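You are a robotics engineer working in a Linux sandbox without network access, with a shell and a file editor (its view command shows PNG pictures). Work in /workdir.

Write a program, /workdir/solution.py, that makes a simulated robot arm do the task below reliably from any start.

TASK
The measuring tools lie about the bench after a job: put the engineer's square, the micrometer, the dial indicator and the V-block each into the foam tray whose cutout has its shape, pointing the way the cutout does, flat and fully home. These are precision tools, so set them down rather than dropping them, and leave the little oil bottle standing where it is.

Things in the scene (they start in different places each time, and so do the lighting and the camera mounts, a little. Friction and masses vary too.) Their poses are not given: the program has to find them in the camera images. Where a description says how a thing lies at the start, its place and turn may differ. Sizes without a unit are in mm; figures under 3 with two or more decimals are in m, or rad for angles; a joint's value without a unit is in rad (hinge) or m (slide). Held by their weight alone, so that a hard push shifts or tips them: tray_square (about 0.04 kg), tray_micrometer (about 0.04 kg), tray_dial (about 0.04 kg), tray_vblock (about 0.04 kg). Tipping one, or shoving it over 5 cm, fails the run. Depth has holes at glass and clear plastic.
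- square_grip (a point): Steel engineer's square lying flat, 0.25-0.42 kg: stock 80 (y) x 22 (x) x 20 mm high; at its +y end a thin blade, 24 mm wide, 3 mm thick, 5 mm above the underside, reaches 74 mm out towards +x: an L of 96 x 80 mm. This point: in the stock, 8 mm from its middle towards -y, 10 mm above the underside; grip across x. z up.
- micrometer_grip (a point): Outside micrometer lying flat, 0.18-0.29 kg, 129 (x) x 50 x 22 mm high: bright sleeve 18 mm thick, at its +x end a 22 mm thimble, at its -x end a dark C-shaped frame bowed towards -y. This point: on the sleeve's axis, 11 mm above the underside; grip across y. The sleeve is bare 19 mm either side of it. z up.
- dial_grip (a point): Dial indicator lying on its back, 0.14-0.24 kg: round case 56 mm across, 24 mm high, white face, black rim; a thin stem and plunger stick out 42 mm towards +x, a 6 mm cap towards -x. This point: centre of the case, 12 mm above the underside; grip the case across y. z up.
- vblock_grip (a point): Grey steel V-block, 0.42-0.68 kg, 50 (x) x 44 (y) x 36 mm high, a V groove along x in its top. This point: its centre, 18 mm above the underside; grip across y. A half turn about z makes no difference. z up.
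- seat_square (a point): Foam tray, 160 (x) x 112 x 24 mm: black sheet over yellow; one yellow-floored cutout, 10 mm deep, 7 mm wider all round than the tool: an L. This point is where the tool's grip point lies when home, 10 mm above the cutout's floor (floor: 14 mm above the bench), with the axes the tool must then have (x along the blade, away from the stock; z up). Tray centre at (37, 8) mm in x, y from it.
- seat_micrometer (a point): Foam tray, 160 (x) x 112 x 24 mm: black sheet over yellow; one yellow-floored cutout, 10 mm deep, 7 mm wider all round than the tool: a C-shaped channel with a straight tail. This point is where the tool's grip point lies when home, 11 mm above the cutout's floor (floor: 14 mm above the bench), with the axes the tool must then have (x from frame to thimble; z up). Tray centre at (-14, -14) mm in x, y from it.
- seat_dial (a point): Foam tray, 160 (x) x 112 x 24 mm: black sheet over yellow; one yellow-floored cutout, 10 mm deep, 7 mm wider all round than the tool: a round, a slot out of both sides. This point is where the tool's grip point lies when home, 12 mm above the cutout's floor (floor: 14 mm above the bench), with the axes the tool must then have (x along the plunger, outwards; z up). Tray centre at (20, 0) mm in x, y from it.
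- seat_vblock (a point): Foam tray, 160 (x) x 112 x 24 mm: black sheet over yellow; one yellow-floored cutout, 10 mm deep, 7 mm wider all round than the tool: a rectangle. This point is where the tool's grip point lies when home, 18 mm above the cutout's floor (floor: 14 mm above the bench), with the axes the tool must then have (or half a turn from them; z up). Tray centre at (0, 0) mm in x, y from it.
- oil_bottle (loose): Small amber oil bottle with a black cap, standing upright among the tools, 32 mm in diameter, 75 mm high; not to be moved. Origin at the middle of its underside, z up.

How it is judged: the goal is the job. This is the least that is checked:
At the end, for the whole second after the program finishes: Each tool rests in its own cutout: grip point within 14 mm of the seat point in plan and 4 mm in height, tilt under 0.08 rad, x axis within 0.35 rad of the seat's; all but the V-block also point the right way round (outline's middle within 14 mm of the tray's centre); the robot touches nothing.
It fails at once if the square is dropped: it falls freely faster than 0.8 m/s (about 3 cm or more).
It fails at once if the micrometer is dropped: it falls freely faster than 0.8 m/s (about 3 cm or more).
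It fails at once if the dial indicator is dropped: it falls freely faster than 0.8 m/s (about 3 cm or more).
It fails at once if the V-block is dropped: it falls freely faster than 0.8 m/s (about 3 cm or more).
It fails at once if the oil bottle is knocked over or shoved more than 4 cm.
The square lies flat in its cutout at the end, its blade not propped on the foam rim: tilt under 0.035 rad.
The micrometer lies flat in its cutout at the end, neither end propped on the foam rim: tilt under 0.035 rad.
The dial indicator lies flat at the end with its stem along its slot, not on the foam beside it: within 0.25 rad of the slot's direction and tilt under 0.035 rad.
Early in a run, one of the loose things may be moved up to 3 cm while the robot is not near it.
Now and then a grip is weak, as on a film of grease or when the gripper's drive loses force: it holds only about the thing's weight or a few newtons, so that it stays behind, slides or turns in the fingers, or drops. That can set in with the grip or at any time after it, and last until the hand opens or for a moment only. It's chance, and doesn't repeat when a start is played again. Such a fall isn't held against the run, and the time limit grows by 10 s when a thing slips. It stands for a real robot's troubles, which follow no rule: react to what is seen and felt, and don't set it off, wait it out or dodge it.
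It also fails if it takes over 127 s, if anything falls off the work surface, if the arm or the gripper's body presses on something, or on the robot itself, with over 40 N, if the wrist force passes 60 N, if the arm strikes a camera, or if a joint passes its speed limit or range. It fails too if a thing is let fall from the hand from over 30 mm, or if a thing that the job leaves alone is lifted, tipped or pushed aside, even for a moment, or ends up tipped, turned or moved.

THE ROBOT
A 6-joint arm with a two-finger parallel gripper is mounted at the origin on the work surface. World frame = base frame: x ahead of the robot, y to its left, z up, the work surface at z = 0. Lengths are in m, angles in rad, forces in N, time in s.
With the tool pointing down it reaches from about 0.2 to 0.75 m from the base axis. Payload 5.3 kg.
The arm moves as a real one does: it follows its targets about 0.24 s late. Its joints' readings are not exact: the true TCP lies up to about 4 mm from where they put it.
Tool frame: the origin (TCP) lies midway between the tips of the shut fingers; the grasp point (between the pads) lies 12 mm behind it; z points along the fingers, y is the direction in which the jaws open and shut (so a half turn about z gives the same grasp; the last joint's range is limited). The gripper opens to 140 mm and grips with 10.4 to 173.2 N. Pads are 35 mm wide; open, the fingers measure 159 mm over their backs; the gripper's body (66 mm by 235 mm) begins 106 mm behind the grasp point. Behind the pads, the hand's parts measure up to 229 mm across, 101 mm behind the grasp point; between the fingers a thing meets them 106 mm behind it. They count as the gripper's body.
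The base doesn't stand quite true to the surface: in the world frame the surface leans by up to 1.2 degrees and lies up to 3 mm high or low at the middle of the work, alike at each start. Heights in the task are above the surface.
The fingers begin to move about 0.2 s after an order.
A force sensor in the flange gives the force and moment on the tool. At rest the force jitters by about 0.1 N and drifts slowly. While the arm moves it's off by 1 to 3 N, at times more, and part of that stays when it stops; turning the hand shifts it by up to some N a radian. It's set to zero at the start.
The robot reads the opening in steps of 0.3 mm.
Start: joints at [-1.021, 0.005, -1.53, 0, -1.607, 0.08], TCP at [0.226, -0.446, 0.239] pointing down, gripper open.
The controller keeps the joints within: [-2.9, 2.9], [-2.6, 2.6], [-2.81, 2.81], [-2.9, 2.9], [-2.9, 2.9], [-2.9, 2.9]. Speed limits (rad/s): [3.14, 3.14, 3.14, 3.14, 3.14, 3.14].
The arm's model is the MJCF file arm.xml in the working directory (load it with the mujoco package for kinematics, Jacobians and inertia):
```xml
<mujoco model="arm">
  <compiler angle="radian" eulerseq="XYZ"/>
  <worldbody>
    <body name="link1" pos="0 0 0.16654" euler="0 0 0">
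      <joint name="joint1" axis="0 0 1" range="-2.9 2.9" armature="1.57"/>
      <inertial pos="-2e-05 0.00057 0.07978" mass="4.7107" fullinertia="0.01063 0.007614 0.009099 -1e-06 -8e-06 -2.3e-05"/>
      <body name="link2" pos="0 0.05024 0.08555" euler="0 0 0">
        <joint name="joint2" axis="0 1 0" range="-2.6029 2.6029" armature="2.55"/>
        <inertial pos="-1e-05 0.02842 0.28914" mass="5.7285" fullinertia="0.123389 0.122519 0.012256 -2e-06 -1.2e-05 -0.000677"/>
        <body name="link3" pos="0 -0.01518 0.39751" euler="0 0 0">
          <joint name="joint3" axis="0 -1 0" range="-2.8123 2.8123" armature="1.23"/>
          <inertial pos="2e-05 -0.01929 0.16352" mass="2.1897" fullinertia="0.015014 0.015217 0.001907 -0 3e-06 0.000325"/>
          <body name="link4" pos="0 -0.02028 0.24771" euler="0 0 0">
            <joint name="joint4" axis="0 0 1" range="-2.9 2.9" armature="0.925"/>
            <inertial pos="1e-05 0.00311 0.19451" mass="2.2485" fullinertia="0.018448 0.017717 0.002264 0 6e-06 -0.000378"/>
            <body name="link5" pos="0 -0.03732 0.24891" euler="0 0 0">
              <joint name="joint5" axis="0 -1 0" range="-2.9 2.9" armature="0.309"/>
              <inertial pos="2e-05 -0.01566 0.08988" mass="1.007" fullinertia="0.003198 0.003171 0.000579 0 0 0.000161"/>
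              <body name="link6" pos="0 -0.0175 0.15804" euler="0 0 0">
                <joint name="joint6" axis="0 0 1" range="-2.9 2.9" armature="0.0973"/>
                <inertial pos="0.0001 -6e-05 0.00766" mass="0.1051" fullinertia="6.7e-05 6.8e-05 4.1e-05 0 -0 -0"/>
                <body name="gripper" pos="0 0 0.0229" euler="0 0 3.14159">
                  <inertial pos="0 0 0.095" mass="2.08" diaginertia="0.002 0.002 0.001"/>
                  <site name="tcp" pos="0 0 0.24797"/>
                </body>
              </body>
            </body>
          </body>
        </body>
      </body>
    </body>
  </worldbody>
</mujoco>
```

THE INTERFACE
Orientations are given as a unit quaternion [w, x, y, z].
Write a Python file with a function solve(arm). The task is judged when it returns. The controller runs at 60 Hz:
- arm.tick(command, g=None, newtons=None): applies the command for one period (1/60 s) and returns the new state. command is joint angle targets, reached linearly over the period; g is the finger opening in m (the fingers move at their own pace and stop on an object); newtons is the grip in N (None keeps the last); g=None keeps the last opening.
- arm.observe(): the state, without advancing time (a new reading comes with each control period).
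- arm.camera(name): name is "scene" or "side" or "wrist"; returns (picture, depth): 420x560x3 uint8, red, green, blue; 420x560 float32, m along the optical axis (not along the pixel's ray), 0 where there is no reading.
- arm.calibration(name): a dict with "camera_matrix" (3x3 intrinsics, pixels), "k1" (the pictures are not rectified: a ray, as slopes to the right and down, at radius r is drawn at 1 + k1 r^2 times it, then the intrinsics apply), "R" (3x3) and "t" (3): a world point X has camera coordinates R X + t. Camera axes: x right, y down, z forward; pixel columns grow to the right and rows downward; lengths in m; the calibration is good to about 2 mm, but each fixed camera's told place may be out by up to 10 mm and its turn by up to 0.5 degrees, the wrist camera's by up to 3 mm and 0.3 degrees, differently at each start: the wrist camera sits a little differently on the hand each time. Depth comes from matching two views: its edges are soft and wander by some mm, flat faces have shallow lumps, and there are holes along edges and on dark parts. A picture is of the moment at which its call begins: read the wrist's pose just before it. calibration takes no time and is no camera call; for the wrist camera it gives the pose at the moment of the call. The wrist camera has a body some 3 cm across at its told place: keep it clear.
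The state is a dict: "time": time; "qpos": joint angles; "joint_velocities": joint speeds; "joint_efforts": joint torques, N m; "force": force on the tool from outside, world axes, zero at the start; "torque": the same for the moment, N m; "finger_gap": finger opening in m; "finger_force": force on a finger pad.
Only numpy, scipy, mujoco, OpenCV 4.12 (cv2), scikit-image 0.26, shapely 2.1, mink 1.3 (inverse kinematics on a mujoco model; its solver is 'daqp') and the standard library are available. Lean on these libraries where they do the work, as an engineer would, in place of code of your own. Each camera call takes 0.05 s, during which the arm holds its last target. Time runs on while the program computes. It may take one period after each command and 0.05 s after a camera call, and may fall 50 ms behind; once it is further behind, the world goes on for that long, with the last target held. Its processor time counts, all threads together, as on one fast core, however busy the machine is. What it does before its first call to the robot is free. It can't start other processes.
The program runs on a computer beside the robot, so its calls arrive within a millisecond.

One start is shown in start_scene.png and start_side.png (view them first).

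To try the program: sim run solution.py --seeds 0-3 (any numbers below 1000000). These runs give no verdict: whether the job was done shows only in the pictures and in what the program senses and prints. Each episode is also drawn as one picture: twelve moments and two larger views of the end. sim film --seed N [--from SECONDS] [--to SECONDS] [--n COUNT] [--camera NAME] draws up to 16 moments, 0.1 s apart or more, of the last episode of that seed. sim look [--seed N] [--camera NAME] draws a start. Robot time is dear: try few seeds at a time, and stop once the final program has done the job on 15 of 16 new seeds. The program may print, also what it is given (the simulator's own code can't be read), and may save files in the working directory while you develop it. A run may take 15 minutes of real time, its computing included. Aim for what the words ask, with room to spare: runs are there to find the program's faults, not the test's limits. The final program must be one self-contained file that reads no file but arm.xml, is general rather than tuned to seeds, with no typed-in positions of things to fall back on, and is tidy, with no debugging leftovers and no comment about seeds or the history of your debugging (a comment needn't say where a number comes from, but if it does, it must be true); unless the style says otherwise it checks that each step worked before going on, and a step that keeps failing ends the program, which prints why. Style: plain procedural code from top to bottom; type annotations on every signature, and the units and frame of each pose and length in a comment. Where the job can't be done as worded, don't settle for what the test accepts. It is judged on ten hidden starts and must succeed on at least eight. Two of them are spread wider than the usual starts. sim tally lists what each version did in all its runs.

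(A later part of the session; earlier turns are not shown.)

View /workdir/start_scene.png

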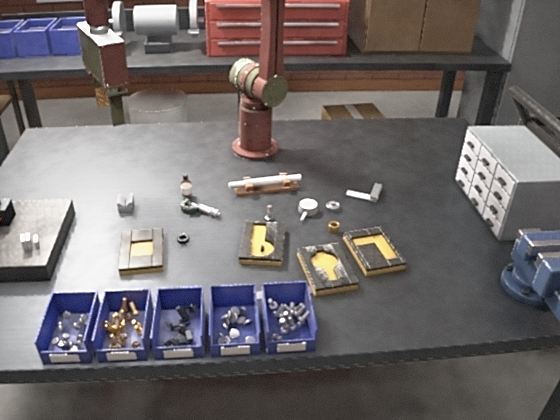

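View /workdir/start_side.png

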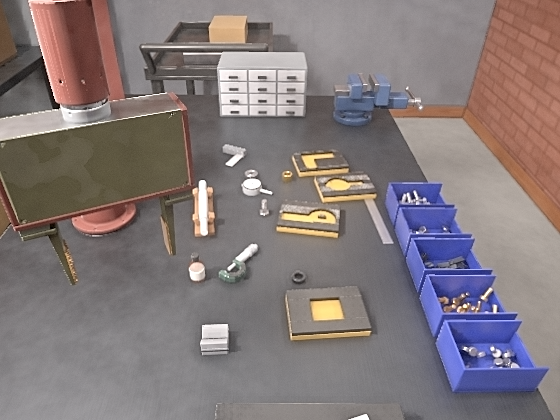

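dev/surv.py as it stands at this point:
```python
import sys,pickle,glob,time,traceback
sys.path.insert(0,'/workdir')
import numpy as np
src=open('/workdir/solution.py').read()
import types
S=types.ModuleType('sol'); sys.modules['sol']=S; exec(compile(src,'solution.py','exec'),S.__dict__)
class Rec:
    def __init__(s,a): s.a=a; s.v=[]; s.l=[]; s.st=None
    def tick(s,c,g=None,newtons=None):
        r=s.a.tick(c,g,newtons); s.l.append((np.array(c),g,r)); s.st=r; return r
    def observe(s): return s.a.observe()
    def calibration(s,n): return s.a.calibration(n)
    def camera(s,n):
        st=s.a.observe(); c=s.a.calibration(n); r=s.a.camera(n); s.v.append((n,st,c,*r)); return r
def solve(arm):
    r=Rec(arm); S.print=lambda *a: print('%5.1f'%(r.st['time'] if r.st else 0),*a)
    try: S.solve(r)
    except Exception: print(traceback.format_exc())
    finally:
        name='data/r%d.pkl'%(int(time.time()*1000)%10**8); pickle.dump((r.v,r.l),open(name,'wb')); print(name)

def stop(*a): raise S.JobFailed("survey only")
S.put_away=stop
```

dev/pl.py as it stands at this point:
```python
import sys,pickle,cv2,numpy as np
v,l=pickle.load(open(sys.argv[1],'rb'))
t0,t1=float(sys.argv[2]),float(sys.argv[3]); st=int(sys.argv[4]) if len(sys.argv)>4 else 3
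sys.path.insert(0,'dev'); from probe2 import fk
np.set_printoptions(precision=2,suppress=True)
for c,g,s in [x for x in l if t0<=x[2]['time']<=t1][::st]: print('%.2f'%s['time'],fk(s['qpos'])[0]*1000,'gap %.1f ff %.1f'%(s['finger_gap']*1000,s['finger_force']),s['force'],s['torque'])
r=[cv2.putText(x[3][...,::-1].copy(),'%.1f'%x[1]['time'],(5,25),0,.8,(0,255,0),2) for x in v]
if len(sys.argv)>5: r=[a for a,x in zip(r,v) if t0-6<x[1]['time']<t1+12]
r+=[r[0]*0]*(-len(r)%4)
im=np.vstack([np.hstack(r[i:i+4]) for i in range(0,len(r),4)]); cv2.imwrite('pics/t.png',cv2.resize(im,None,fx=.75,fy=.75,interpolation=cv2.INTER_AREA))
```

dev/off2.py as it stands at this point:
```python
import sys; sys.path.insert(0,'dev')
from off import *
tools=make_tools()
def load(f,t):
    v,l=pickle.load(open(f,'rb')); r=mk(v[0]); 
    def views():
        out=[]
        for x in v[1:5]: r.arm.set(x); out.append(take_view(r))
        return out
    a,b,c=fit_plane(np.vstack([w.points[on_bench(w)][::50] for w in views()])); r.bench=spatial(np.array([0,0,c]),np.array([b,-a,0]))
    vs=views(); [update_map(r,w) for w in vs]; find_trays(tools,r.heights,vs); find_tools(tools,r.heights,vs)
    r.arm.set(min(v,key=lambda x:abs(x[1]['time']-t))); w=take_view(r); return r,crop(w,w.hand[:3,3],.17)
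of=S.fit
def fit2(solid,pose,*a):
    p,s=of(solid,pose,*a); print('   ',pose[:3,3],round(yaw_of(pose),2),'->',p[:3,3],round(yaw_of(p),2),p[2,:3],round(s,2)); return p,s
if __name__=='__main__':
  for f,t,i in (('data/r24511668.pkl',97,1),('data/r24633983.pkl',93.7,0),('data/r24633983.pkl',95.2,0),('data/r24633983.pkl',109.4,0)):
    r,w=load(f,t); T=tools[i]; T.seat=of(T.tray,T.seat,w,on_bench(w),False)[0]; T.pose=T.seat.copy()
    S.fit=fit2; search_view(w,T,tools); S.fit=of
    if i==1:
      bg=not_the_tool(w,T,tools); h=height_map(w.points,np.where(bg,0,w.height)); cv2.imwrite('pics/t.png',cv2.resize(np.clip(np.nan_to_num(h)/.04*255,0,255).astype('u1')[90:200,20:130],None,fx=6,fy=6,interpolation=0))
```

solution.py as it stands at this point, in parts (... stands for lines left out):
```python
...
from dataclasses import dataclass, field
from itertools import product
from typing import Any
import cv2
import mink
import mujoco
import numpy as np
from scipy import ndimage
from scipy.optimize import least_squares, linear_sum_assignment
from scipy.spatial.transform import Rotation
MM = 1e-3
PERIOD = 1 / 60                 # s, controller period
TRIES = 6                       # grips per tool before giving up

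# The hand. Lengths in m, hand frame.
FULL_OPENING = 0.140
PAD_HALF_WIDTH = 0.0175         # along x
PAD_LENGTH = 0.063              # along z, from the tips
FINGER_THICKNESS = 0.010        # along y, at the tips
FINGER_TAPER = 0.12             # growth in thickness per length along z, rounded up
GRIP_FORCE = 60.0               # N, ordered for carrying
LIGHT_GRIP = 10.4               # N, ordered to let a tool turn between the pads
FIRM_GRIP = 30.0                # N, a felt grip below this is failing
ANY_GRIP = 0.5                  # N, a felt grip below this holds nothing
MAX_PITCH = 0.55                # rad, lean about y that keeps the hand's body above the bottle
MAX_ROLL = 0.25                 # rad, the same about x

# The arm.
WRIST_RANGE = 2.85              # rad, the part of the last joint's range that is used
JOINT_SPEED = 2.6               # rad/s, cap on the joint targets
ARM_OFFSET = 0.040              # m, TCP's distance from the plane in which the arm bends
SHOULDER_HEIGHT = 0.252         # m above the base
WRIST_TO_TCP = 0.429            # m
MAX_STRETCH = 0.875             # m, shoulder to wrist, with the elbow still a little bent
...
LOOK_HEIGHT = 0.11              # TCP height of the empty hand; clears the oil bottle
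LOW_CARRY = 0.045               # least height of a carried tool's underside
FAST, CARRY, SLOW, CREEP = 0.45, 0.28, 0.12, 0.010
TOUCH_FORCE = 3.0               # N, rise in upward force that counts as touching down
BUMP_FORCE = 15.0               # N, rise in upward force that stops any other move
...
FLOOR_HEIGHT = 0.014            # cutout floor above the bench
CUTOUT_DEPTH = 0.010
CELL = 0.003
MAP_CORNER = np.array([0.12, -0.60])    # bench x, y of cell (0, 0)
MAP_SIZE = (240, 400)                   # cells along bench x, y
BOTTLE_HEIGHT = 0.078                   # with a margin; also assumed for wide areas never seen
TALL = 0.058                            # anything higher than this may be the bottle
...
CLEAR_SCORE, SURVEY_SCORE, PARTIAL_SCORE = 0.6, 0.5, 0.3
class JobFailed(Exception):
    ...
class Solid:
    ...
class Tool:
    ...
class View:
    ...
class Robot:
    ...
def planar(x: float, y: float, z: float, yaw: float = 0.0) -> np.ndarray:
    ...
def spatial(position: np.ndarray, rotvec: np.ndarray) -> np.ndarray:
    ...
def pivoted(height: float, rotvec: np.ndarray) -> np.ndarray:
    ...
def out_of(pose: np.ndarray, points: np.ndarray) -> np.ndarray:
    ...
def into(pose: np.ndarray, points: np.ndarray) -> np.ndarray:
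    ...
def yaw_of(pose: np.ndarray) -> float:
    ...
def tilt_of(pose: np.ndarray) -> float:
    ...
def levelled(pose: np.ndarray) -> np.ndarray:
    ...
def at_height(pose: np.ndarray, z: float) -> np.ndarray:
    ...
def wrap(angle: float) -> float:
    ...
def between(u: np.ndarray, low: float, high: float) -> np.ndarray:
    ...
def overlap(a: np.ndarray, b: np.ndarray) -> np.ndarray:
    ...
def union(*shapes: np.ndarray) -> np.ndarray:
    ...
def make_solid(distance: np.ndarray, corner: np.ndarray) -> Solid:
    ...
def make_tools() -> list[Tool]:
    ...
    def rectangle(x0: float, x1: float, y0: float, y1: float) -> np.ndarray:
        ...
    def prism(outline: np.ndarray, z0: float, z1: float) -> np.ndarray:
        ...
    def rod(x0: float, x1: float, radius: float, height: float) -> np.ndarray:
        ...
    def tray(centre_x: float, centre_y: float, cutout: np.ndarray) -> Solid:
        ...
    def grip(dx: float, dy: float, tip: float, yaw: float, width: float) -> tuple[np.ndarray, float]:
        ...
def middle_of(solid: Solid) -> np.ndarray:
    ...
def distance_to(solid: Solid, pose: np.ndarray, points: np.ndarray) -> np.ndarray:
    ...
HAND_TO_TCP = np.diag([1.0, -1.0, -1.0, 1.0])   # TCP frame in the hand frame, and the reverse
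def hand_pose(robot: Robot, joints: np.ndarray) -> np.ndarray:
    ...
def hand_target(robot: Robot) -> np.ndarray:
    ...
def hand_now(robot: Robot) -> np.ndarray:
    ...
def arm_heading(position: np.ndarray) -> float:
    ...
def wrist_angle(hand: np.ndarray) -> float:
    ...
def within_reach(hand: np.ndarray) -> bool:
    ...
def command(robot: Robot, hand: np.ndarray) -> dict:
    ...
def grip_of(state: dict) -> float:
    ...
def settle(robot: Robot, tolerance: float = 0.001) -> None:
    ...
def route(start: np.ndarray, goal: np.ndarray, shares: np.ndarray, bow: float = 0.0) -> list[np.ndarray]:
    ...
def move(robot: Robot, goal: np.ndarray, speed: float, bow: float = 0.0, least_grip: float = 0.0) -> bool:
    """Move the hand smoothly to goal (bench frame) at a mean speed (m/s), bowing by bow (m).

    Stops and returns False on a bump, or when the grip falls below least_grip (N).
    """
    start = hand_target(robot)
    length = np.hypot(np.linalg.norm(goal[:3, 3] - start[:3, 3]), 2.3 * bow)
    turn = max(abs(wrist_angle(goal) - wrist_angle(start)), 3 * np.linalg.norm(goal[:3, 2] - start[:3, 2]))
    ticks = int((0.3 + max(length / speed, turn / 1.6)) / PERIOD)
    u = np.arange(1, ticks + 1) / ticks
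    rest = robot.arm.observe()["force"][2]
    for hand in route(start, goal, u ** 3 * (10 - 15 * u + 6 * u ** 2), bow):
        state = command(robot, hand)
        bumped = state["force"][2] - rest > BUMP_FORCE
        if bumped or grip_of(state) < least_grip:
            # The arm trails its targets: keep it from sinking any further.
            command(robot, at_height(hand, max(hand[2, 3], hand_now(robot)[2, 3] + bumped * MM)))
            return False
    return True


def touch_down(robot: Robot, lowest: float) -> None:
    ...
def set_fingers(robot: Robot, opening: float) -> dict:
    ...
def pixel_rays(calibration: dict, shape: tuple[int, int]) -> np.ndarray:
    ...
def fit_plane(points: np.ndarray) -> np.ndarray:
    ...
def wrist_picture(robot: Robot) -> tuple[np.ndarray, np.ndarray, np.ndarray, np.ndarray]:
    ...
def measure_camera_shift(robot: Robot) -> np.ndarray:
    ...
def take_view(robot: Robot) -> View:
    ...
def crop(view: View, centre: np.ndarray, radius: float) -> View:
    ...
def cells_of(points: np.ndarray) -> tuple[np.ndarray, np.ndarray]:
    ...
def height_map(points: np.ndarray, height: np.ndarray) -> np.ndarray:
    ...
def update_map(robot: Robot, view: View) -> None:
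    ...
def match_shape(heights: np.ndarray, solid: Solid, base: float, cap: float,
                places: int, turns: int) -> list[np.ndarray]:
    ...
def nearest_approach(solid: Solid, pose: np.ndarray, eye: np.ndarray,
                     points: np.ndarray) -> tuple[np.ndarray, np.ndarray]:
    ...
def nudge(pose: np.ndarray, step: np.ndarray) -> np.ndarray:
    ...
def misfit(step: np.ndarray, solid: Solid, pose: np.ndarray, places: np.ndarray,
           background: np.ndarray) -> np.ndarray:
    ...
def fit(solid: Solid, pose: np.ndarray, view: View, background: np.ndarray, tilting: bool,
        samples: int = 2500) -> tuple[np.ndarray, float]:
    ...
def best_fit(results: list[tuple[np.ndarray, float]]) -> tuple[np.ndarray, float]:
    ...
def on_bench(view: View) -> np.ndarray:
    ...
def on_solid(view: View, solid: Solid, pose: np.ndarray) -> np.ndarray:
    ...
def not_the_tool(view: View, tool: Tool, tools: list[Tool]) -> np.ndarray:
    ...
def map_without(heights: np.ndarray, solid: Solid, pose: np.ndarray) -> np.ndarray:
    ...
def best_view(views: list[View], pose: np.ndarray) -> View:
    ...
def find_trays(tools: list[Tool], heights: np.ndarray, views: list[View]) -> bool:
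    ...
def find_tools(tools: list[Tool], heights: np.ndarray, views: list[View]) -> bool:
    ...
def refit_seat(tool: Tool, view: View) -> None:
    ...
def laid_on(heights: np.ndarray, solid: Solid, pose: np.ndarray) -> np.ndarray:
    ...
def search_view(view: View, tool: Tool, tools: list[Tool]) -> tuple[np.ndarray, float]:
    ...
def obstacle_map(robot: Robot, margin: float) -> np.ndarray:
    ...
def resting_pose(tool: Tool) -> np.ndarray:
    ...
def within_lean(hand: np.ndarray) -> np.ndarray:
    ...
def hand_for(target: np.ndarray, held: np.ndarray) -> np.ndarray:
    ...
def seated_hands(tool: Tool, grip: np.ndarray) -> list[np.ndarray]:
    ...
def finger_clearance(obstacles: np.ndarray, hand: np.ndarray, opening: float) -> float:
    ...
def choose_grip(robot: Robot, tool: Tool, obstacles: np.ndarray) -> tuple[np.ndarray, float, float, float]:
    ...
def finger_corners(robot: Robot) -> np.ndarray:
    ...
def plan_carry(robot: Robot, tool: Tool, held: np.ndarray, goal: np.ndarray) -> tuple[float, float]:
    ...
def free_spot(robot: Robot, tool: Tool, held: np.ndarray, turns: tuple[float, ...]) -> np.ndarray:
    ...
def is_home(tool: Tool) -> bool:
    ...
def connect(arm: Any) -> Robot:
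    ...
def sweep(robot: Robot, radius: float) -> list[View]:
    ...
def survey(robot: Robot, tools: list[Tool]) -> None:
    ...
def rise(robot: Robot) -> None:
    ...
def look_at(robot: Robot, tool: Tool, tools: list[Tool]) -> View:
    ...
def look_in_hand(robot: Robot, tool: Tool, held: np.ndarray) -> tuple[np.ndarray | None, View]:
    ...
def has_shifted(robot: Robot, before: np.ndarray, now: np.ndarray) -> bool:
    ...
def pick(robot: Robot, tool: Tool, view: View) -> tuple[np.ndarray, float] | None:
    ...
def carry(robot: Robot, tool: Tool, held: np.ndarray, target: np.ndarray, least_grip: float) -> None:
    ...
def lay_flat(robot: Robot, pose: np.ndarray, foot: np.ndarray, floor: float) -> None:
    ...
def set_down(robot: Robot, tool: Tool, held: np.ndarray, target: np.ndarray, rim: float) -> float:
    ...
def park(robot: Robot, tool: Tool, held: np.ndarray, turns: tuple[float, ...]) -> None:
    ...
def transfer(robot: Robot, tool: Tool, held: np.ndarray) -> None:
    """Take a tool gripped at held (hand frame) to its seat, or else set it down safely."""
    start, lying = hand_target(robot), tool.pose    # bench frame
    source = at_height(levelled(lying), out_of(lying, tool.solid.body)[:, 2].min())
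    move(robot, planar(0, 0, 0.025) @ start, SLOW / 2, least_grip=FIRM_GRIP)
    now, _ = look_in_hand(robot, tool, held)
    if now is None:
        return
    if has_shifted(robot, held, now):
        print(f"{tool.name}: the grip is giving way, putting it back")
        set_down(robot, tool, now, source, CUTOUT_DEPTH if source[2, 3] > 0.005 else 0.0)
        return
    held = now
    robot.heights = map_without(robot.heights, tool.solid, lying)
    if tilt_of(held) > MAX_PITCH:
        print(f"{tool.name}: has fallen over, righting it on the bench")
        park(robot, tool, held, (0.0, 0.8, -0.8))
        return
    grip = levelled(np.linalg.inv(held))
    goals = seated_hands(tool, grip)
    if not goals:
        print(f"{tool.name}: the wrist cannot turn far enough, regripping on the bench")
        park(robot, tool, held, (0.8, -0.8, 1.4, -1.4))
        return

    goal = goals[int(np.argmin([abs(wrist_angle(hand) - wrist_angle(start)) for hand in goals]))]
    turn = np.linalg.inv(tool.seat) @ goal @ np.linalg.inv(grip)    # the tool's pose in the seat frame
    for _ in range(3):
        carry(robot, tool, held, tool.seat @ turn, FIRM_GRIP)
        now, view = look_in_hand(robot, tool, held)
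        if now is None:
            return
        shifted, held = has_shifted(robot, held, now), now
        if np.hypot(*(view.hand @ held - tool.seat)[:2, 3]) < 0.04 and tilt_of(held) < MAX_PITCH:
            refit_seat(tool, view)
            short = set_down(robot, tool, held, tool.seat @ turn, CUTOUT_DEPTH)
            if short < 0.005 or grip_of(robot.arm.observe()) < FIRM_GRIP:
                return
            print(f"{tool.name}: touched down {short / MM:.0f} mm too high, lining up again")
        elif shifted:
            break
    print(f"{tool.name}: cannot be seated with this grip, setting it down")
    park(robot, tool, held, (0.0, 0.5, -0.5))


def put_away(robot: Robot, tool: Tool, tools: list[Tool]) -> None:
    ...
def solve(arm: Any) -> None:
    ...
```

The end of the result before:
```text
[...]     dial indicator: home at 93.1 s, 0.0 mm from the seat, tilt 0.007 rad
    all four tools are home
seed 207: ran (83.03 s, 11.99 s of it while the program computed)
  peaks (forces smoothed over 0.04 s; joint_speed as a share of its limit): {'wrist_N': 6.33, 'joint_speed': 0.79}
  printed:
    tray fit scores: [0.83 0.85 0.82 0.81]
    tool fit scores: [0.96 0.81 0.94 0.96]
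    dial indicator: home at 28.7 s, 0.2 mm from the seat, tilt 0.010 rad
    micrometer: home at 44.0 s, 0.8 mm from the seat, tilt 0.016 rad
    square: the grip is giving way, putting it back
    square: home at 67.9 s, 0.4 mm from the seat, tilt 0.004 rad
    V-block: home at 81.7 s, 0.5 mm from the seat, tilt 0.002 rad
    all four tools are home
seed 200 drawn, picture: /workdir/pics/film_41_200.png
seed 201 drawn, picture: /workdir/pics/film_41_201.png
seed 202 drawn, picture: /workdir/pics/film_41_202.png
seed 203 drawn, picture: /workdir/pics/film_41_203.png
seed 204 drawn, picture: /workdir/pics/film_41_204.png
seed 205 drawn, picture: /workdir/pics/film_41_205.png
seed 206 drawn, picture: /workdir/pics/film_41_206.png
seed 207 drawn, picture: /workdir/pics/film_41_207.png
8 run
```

```bash
cd /workdir; sim run solution.py --seeds 208-215 | grep -v "fit scores"; sim tally | tail -6; sim film --seed 203 --from 14 --to 31 --n 16 --camera wrist
```

```text
seed 208: ran (86.42 s, 12.4 s of it while the program computed)
  peaks (forces smoothed over 0.04 s; joint_speed as a share of its limit): {'wrist_N': 7.82, 'joint_speed': 0.72}
  printed:
    micrometer: home at 27.1 s, 0.5 mm from the seat, tilt 0.008 rad
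    square: home at 41.7 s, 0.9 mm from the seat, tilt 0.006 rad
    dial indicator: home at 55.9 s, 1.2 mm from the seat, tilt 0.005 rad
    V-block: the grip is giving way, putting it back
    V-block: the grip is giving way, putting it back
    V-block: home at 85.1 s, 0.7 mm from the seat, tilt 0.006 rad
    all four tools are home
seed 209: ran (92.92 s, 12.92 s of it while the program computed)
  peaks (forces smoothed over 0.04 s; joint_speed as a share of its limit): {'wrist_N': 40.17, 'joint_speed': 0.78}
  printed:
    V-block: home at 27.2 s, 0.9 mm from the seat, tilt 0.004 rad
    dial indicator: home at 42.8 s, 1.3 mm from the seat, tilt 0.003 rad
    micrometer: the grip is giving way, putting it back
    micrometer: the grip is giving way, putting it back
    micrometer: home at 76.9 s, 0.1 mm from the seat, tilt 0.020 rad
    square: home at 91.6 s, 0.4 mm from the seat, tilt 0.006 rad
    all four tools are home
seed 210: ran (71.98 s, 10.87 s of it while the program computed)
  peaks (forces smoothed over 0.04 s; joint_speed as a share of its limit): {'wrist_N': 7.25, 'joint_speed': 0.78}
  printed:
    V-block: home at 26.9 s, 1.4 mm from the seat, tilt 0.004 rad
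    micrometer: home at 41.3 s, 0.7 mm from the seat, tilt 0.018 rad
    square: home at 56.0 s, 0.7 mm from the seat, tilt 0.008 rad
    dial indicator: home at 70.7 s, 0.9 mm from the seat, tilt 0.010 rad
    all four tools are home
seed 211: ran (84.54 s, 11.96 s of it while the program computed)
  peaks (forces smoothed over 0.04 s; joint_speed as a share of its limit): {'wrist_N': 7.28, 'joint_speed': 0.77}
  printed:
    micrometer: the wrist cannot turn far enough, regripping on the bench
    micrometer: home at 41.5 s, 0.4 mm from the seat, tilt 0.014 rad
    dial indicator: home at 55.8 s, 1.1 mm from the seat, tilt 0.010 rad
    V-block: home at 69.1 s, 0.6 mm from the seat, tilt 0.001 rad
    square: home at 83.2 s, 0.7 mm from the seat, tilt 0.004 rad
    all four tools are home
seed 212: ran (74.61 s, 11.29 s of it while the program computed)
  peaks (forces smoothed over 0.04 s; joint_speed as a share of its limit): {'wrist_N': 7.04, 'joint_speed': 0.76}
  printed:
    micrometer: home at 28.6 s, 0.4 mm from the seat, tilt 0.024 rad
    dial indicator: home at 43.5 s, 0.5 mm from the seat, tilt 0.012 rad
    V-block: home at 58.7 s, 1.1 mm from the seat, tilt 0.006 rad
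    square: home at 73.3 s, 0.5 mm from the seat, tilt 0.002 rad
    all four tools are home
seed 213: ran (71.43 s, 10.86 s of it while the program computed)
  peaks (forces smoothed over 0.04 s; joint_speed as a share of its limit): {'wrist_N': 6.83, 'joint_speed': 0.79}
  printed:
    square: home at 26.5 s, 0.4 mm from the seat, tilt 0.006 rad
    micrometer: home at 41.3 s, 0.3 mm from the seat, tilt 0.023 rad
    dial indicator: home at 57.0 s, 0.3 mm from the seat, tilt 0.006 rad
    V-block: home at 70.1 s, 0.1 mm from the seat, tilt 0.005 rad
    all four tools are home
seed 214: ran (76.33 s, 11.43 s of it while the program computed)
  peaks (forces smoothed over 0.04 s; joint_speed as a share of its limit): {'wrist_N': 6.15, 'joint_speed': 0.74}
  printed:
    dial indicator: home at 29.4 s, 0.8 mm from the seat, tilt 0.006 rad
    square: home at 44.9 s, 1.2 mm from the seat, tilt 0.004 rad
    micrometer: home at 61.2 s, 0.7 mm from the seat, tilt 0.019 rad
    V-block: home at 75.0 s, 0.9 mm from the seat, tilt 0.009 rad
    all four tools are home
seed 215: ran (86.32 s, 12.62 s of it while the program computed)
  peaks (forces smoothed over 0.04 s; joint_speed as a share of its limit): {'wrist_N': 6.38, 'joint_speed': 0.8}
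  printed:
    dial indicator: home at 27.6 s, 0.7 mm from the seat, tilt 0.008 rad
    square: the grip is giving way, putting it back
    square: slipped out of the fingers
    square: home at 57.1 s, 0.6 mm from the seat, tilt 0.004 rad
    V-block: home at 70.8 s, 0.5 mm from the seat, tilt 0.008 rad
    micrometer: home at 85.0 s, 0.8 mm from the seat, tilt 0.016 rad
    all four tools are home
seed 208 drawn, picture: /workdir/pics/film_49_208.png
seed 209 drawn, picture: /workdir/pics/film_49_209.png
seed 210 drawn, picture: /workdir/pics/film_49_210.png
seed 211 drawn, picture: /workdir/pics/film_49_211.png
seed 212 drawn, picture: /workdir/pics/film_49_212.png
seed 213 drawn, picture: /workdir/pics/film_49_213.png
seed 214 drawn, picture: /workdir/pics/film_49_214.png
seed 215 drawn, picture: /workdir/pics/film_49_215.png
8 run
version 9, dev/faultD.py: 1 runs, on seeds 7; peak wrist force 7 N, highest fall 3 mm, largest shift of a thing to be left alone 0 mm
version 10, dev/faultC.py: 2 runs, on seeds 5; peak wrist force 7 N, highest fall 6 mm, largest shift of a thing to be left alone 0 mm
version 11, dev/faultD.py: 2 runs, on seeds 9; peak wrist force 90 N, highest fall 2 mm, largest shift of a thing to be left alone 0 mm
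version 12, solution.py: 8 runs, on seeds 100-107; peak wrist force 17 N, highest fall 0 mm, largest shift of a thing to be left alone 0 mm
version 13, dev/surv.py: 1 runs, on seeds 106; peak wrist force 3 N, highest fall 0 mm, largest shift of a thing to be left alone 0 mm
version 14, solution.py as it stands: 16 runs, on seeds 200-215; peak wrist force 40 N, highest fall 16 mm, largest shift of a thing to be left alone 0 mm
picture: /workdir/pics/part_1_203.png
```

```bash
cd /workdir; sim film --seed 209 --from 47 --to 62 --n 16 --camera wrist; python - <<'E'
import cv2,numpy as np,glob
r=[cv2.imread(glob.glob(f'pics/film_4[19]_{s}.png')[0])[675:,600:] for s in range(200,216)]
cv2.imwrite('pics/t.png',cv2.resize(np.vstack([np.hstack(r[i:i+4]) for i in range(0,16,4)]),None,fx=.8,fy=.8,interpolation=cv2.INTER_AREA))
E
ls pics/part*
```

View /workdir/pics/part_2_209.png

View /workdir/pics/t.png

```text
picture: /workdir/pics/part_2_209.png
pics/part_0_5.png
pics/part_1_203.png
pics/part_2_209.png
```

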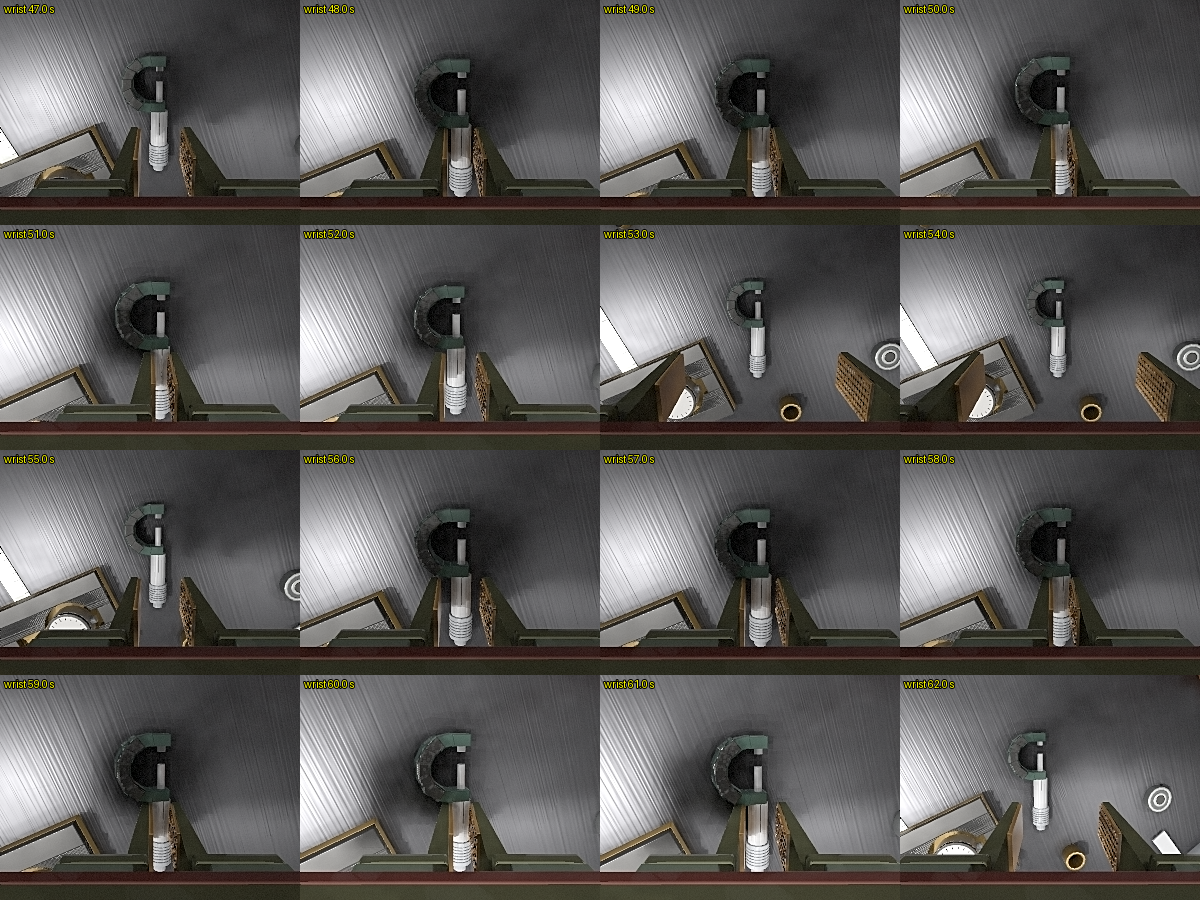

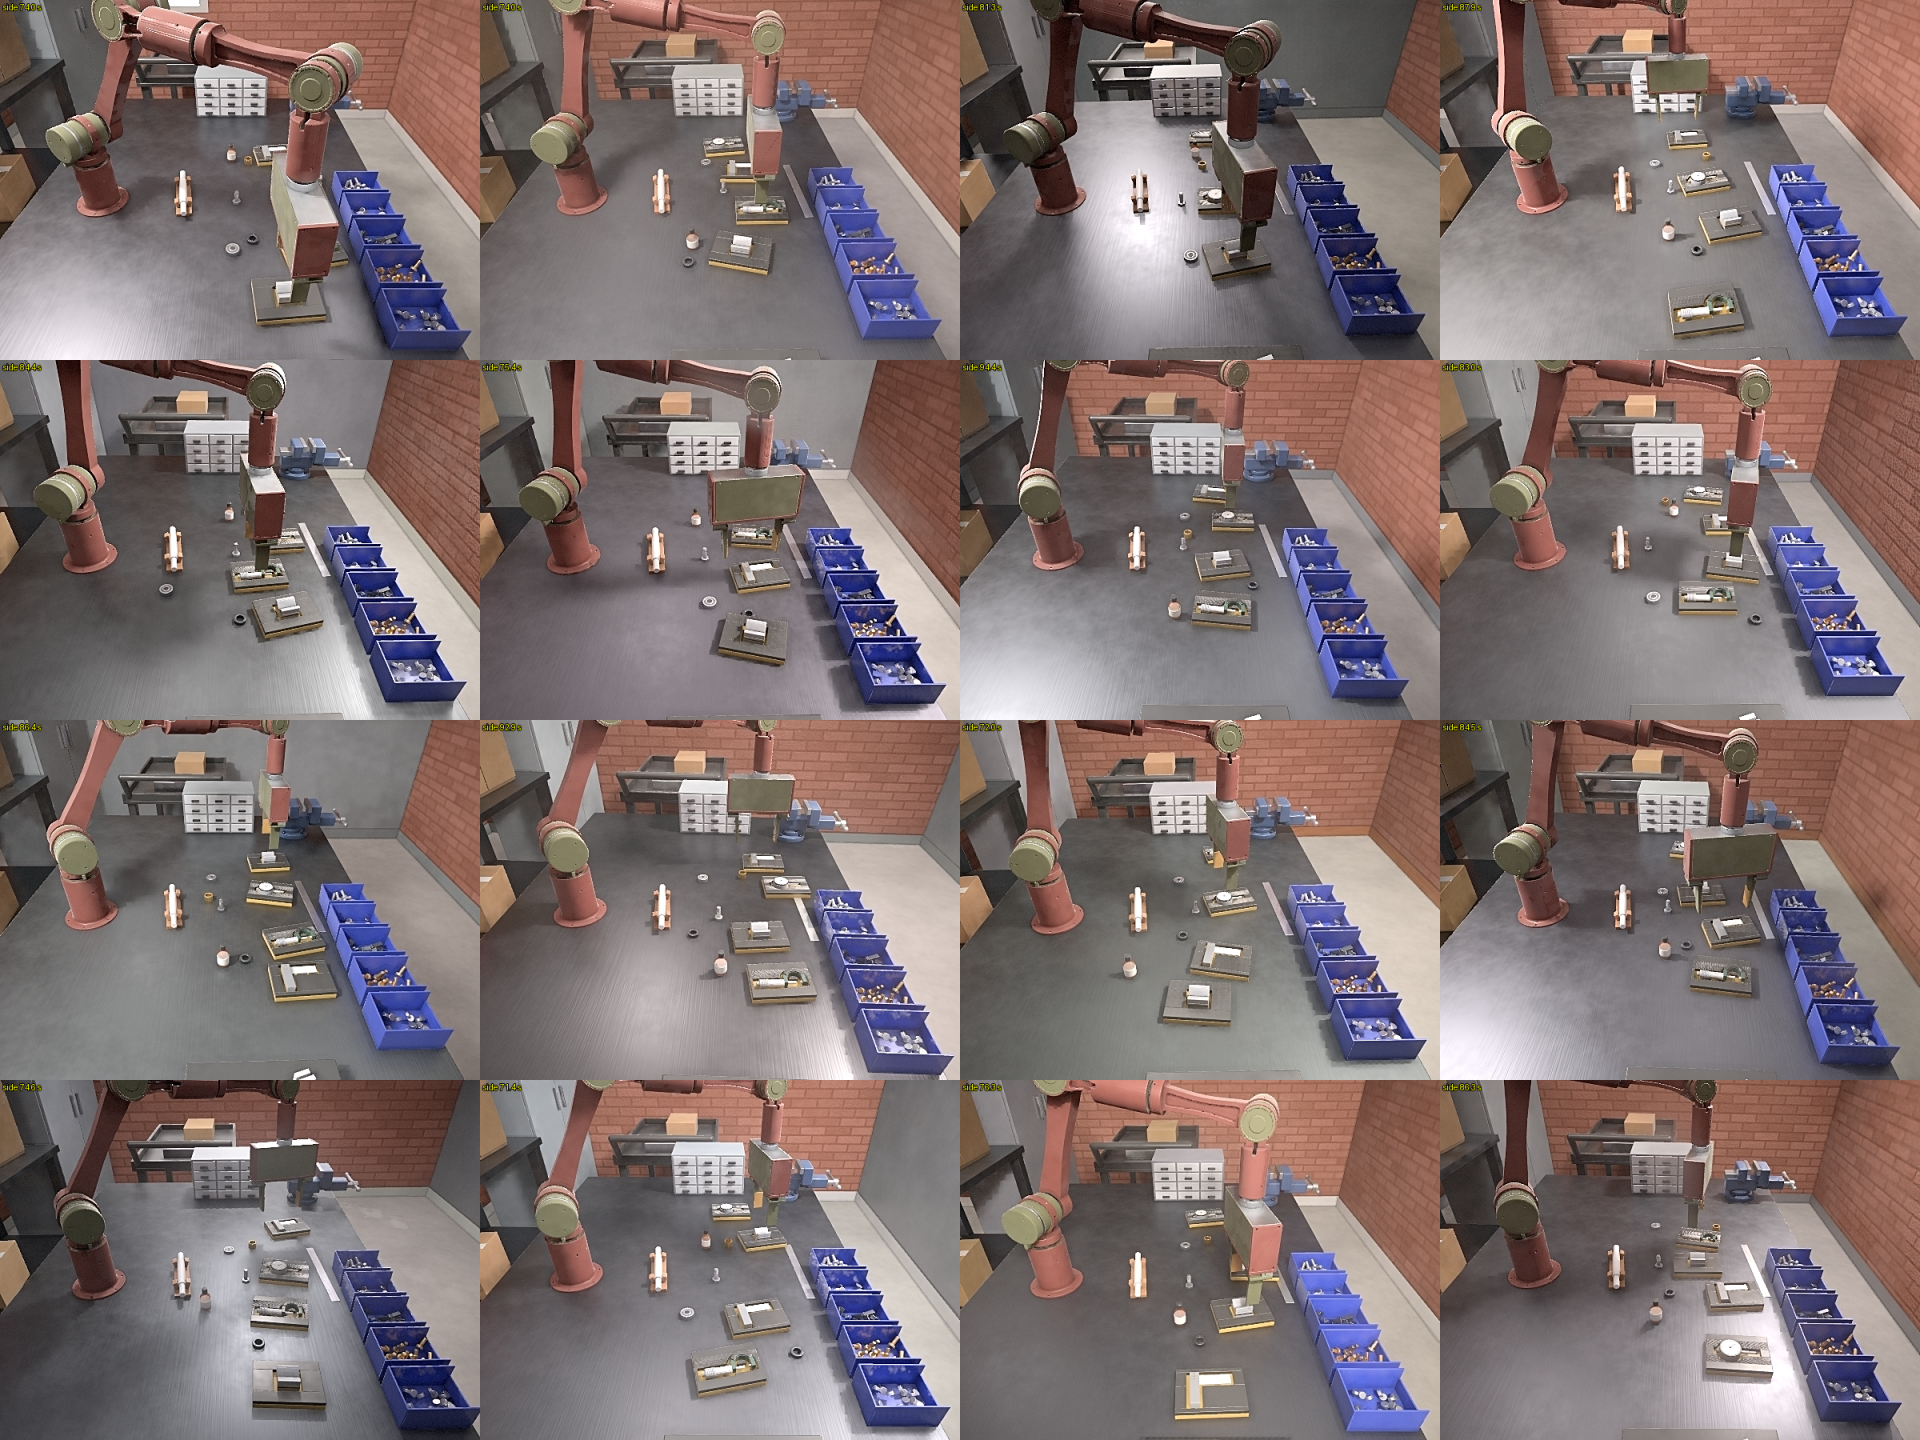

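```bash
cd /workdir; cp solution.py dev/solution_v14.py; python - <<'E'
exec(open('dev/ed.py').read())
rep("GRIP_FORCE = 60.0 ","GRIP_FORCE = 36.0 ")
rep("FIRM_GRIP = 30.0 ","FIRM_GRIP = 24.0 ")
rep("""    move(robot, planar(0, 0, 0.025) @ start, SLOW / 2, least_grip=FIRM_GRIP)
""","""    rest = robot.arm.observe()["force"][2]
    if not move(robot, planar(0, 0, 0.025) @ start, SLOW / 2, least_grip=FIRM_GRIP):
        # Fingers that slide over the top of a round part wedge it against the bench.
        wedged = robot.arm.observe()["force"][2] - rest > BUMP_FORCE / 2
        if wedged or (hand_target(robot) - start)[2, 3] < 3 * MM:
            print(f"{tool.name}: the grip gave way before the tool left the bench")
            return
""")
save()
E
sim run solution.py --seeds 300-307 | grep -v "fit scores\|drawn"
```

```text
seed 300: ran (73.38 s, 11.46 s of it while the program computed)
  peaks (forces smoothed over 0.04 s; joint_speed as a share of its limit): {'wrist_N': 6.66, 'joint_speed': 0.67}
  printed:
    dial indicator: home at 29.1 s, 0.4 mm from the seat, tilt 0.009 rad
    micrometer: home at 44.7 s, 0.6 mm from the seat, tilt 0.013 rad
    V-block: home at 58.4 s, 1.1 mm from the seat, tilt 0.007 rad
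    square: home at 72.1 s, 1.3 mm from the seat, tilt 0.004 rad
    all four tools are home
seed 301: ran (76.7 s, 12.03 s of it while the program computed)
  peaks (forces smoothed over 0.04 s; joint_speed as a share of its limit): {'wrist_N': 6.36, 'joint_speed': 0.79}
  printed:
    V-block: home at 28.9 s, 0.5 mm from the seat, tilt 0.005 rad
    micrometer: home at 43.0 s, 0.4 mm from the seat, tilt 0.021 rad
    dial indicator: home at 59.1 s, 0.2 mm from the seat, tilt 0.005 rad
    square: home at 75.4 s, 0.9 mm from the seat, tilt 0.004 rad
    all four tools are home
seed 302: ran (74.25 s, 11.87 s of it while the program computed)
  peaks (forces smoothed over 0.04 s; joint_speed as a share of its limit): {'wrist_N': 6.38, 'joint_speed': 0.78}
  printed:
    micrometer: home at 29.2 s, 0.7 mm from the seat, tilt 0.012 rad
    square: home at 44.2 s, 0.3 mm from the seat, tilt 0.000 rad
    dial indicator: home at 58.6 s, 1.0 mm from the seat, tilt 0.012 rad
    V-block: home at 73.0 s, 1.0 mm from the seat, tilt 0.007 rad
    all four tools are home
seed 303: ran (79.24 s, 12.14 s of it while the program computed)
  peaks (forces smoothed over 0.04 s; joint_speed as a share of its limit): {'wrist_N': 11.07, 'joint_speed': 0.78}
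  printed:
    square: home at 28.9 s, 0.7 mm from the seat, tilt 0.008 rad
    micrometer: home at 42.8 s, 0.3 mm from the seat, tilt 0.009 rad
    dial indicator: home at 57.9 s, 0.5 mm from the seat, tilt 0.012 rad
    V-block: the grip gave way before the tool left the bench
    V-block: home at 77.9 s, 0.5 mm from the seat, tilt 0.003 rad
    all four tools are home
seed 304: ran (32.82 s, 12.78 s of it while the program computed)
  peaks (forces smoothed over 0.04 s; joint_speed as a share of its limit): {'wrist_N': 3.39, 'joint_speed': 0.32}
  printed:
    stopped: could not find all four trays and tools
seed 305: ran (79.05 s, 11.93 s of it while the program computed)
  peaks (forces smoothed over 0.04 s; joint_speed as a share of its limit): {'wrist_N': 5.61, 'joint_speed': 0.79}
  printed:
    square: the grip gave way before the tool left the bench
    square: home at 34.4 s, 0.9 mm from the seat, tilt 0.003 rad
    dial indicator: home at 50.6 s, 0.7 mm from the seat, tilt 0.006 rad
    micrometer: home at 64.5 s, 0.6 mm from the seat, tilt 0.014 rad
    V-block: home at 77.8 s, 0.4 mm from the seat, tilt 0.004 rad
    all four tools are home
seed 306: ran (73.02 s, 11.18 s of it while the program computed)
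  peaks (forces smoothed over 0.04 s; joint_speed as a share of its limit): {'wrist_N': 24.41, 'joint_speed': 0.77}
  printed:
    dial indicator: home at 27.6 s, 0.5 mm from the seat, tilt 0.004 rad
    square: home at 42.1 s, 0.9 mm from the seat, tilt 0.005 rad
    micrometer: home at 56.5 s, 0.1 mm from the seat, tilt 0.011 rad
    V-block: home at 71.7 s, 1.0 mm from the seat, tilt 0.004 rad
    all four tools are home
seed 307: ran (72.68 s, 11.59 s of it while the program computed)
  peaks (forces smoothed over 0.04 s; joint_speed as a share of its limit): {'wrist_N': 10.35, 'joint_speed': 0.74}
  printed:
    dial indicator: home at 28.5 s, 0.6 mm from the seat, tilt 0.005 rad
    V-block: home at 41.4 s, 0.7 mm from the seat, tilt 0.008 rad
    square: home at 57.0 s, 1.6 mm from the seat, tilt 0.005 rad
    micrometer: home at 71.4 s, 0.6 mm from the seat, tilt 0.013 rad
    all four tools are home
8 run
```

```bash
cd /workdir; sim run dev/surv.py --seeds 304 | tee /tmp/o; f=$(grep -o "data/r.*pkl" /tmp/o); python dev/pl.py $f 0 0 6
```

View /workdir/pics/t.png

```text
seed 304: ran (31.77 s, 11.74 s of it while the program computed)
  peaks (forces smoothed over 0.04 s; joint_speed as a share of its limit): {'wrist_N': 3.39, 'joint_speed': 0.32}
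  printed:
      9.3 tray fit scores: [0.82 0.84 0.83 0.86]
      9.3 tool fit scores: [0.   0.77 0.96 1.01]
     17.9 tray fit scores: [0.83 0.77 0.8  0.85]
     17.9 tool fit scores: [0.   0.77 0.93 1.01]
     26.4 tray fit scores: [0.83 0.77 0.8  0.83]
     26.4 tool fit scores: [0.   0.77 0.95 1.  ]
     26.4 stopped: could not find all four trays and tools
    data/r26589030.pkl
seed 304 drawn, picture: /workdir/pics/film_58_304.png
1 run
```

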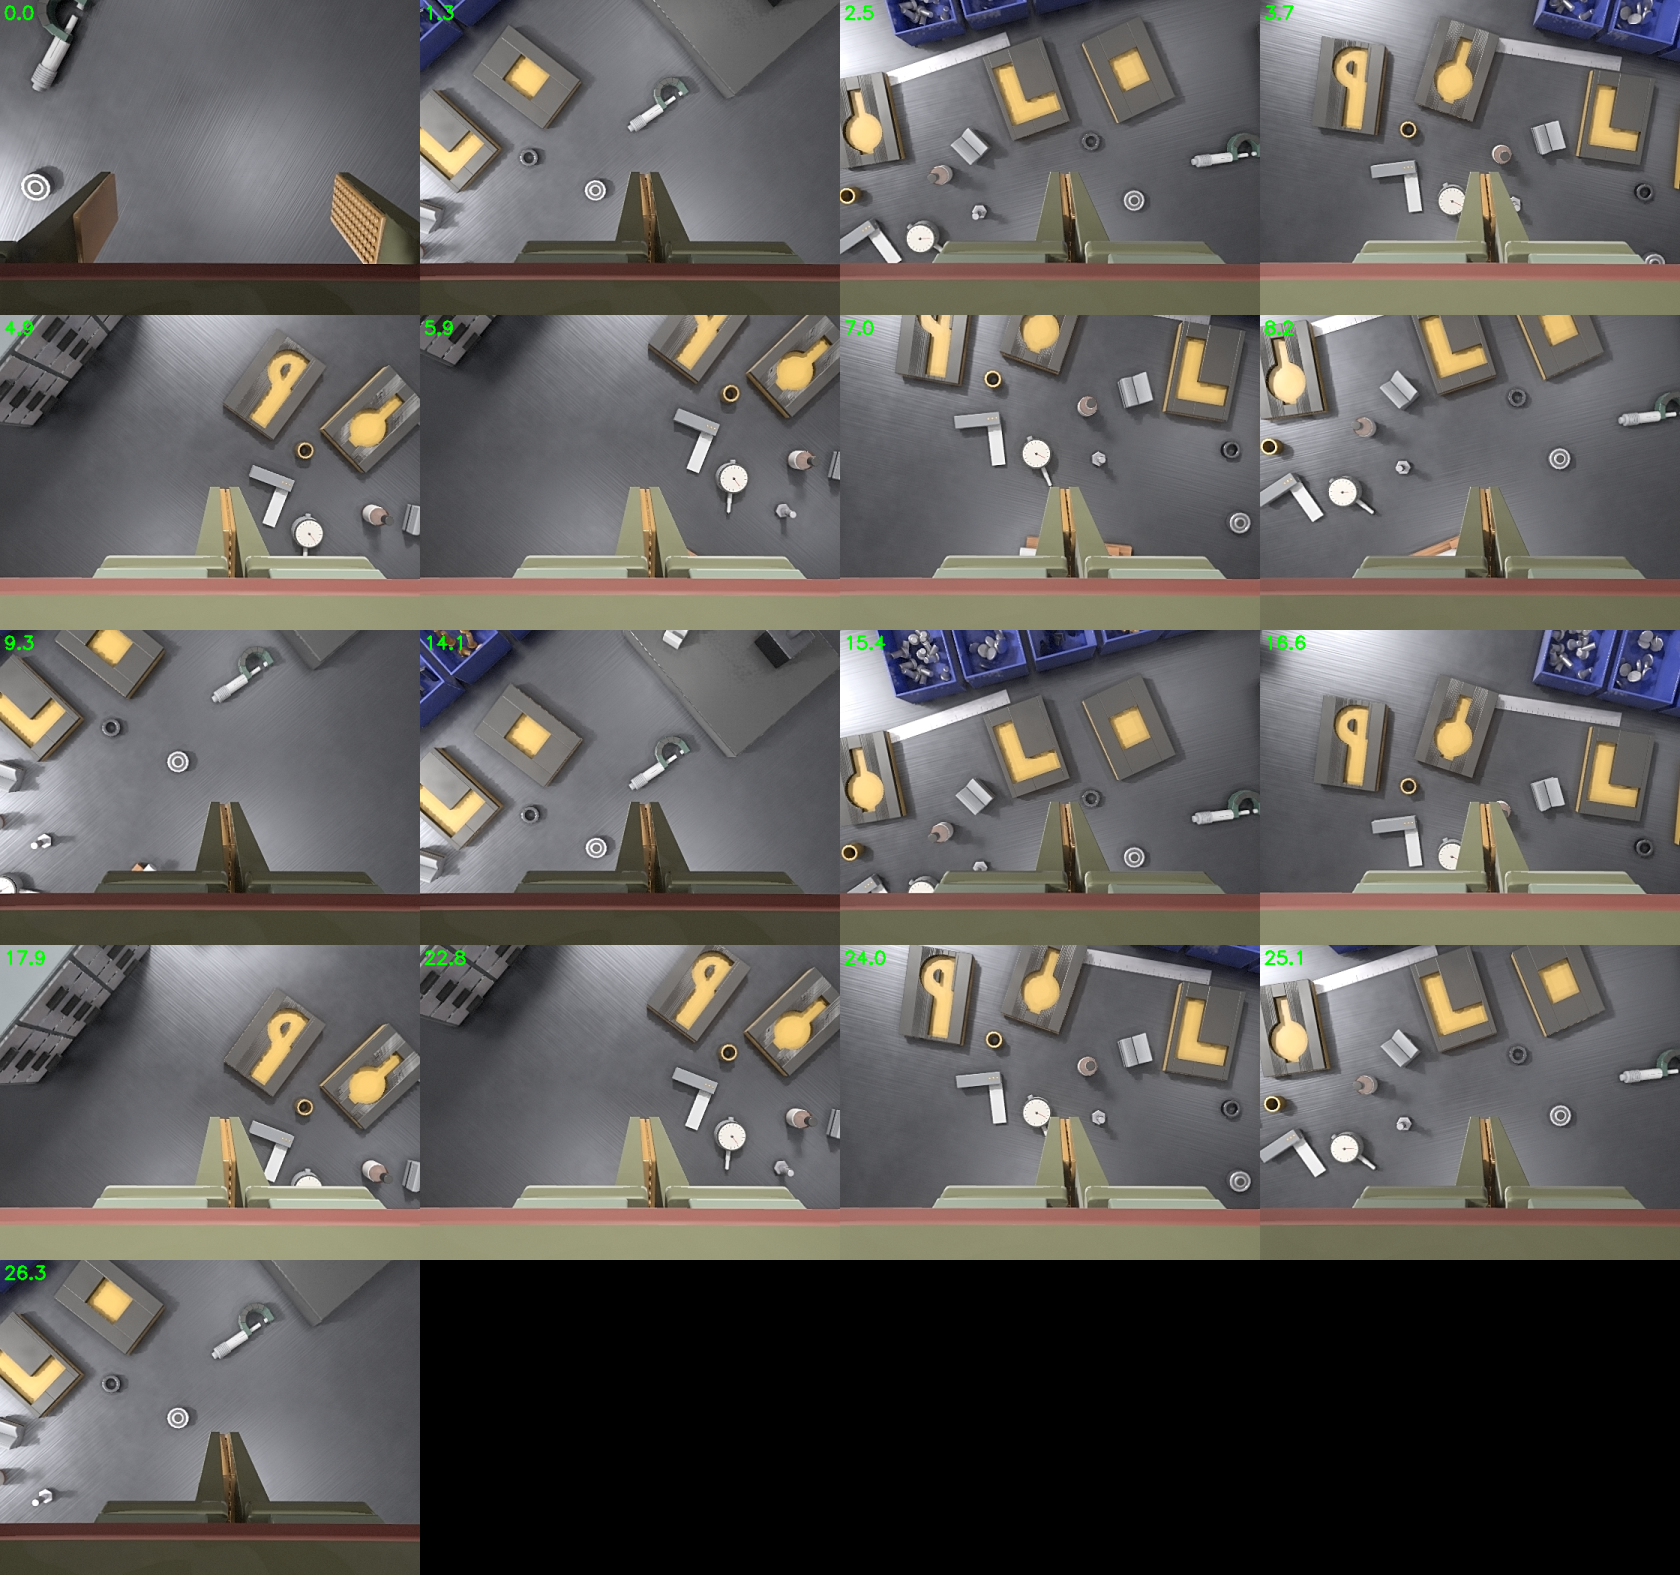

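```bash
cd /workdir; cat > dev/off4.py <<'E'
import sys,glob; sys.path.insert(0,'dev')
from off2 import *
def replay(f,verbose=False):
    v,l=pickle.load(open(f,'rb')); r=mk(v[0]); vs=[x for x in v[1:9] if hand_pose(r,x[1]['qpos'])[2,3]>.35]
    if not vs: return
    it=[vs[:4],vs[4:]]
    def sw(robot,rad):
        if not it: raise JobFailed('more')
        out=[]
        for x in it.pop(0): r.arm.set(x); out.append(take_view(r))
        return out
    S.sweep=sw; t=time.time()
    try: survey(r,tools); print('ok',round(time.time()-t,1))
    except JobFailed: print('FAIL',f)
if __name__=='__main__':
  if len(sys.argv)>1:
    def fit3(solid,pose,*a):
        return fit2(solid,pose,*a) if any(solid is T.solid for T in tools) else of(solid,pose,*a)
    S.fit=fit3; replay(sys.argv[1])
  else:
    for f in sorted(glob.glob('data/r*.pkl')): replay(f)
E
python dev/off4.py data/r26589030.pkl
```

```text
tray fit scores: [0.82 0.84 0.83 0.86]
    [ 0.396 -0.579  0.   ] 3.14 -> [ 0.3967 -0.5812  0.0149] 3.08 [0. 0. 1.] 0.29
    [0.441 0.147 0.   ] 1.47 -> [ 0.4385  0.1449 -0.0042] 1.47 [0. 0. 1.] -0.36
    [ 0.813 -0.009  0.   ] 3.14 -> [ 0.8155 -0.0094  0.0073] 3.12 [0. 0. 1.] -0.33
    [0.4406 0.1456 0.    ] -2.51 -> [0.4396 0.1463 0.0004] -2.48 [0. 0. 1.] 0.77
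    [0.5876 0.0067 0.    ] -2.93 -> [0.5957 0.0001 0.0102] -3.03 [0. 0. 1.] -0.65
    [0.4534 0.1463 0.    ] 0.21 -> [0.4397 0.145  0.0005] 0.19 [0. 0. 1.] 0.61
    [0.4685 0.2744 0.    ] -2.72 -> [0.4687 0.2725 0.0002] -2.79 [0. 0. 1.] 0.96
    [0.4735 0.2596 0.    ] 0.42 -> [ 0.4737  0.2575 -0.0019] 0.33 [0. 0. 1.] 0.37
    [ 0.448 -0.418  0.   ] 3.14 -> [ 0.4493 -0.4248 -0.0047] 3.1 [0. 0. 1.] 0.03
    [ 0.4465 -0.4381  0.    ] 1.47 -> [ 0.4469 -0.4365 -0.001 ] 1.47 [0. 0. 1.] 1.01
    [0.4675 0.2765 0.    ] -1.26 -> [0.4694 0.2733 0.0003] -1.48 [0. 0. 1.] -0.15
    [ 0.4505 -0.4109  0.    ] -1.68 -> [ 0.448  -0.419  -0.0007] -1.64 [0. 0. 1.] -0.34
tool fit scores: [0.   0.77 0.96 1.01]
FAIL data/r26589030.pkl
```

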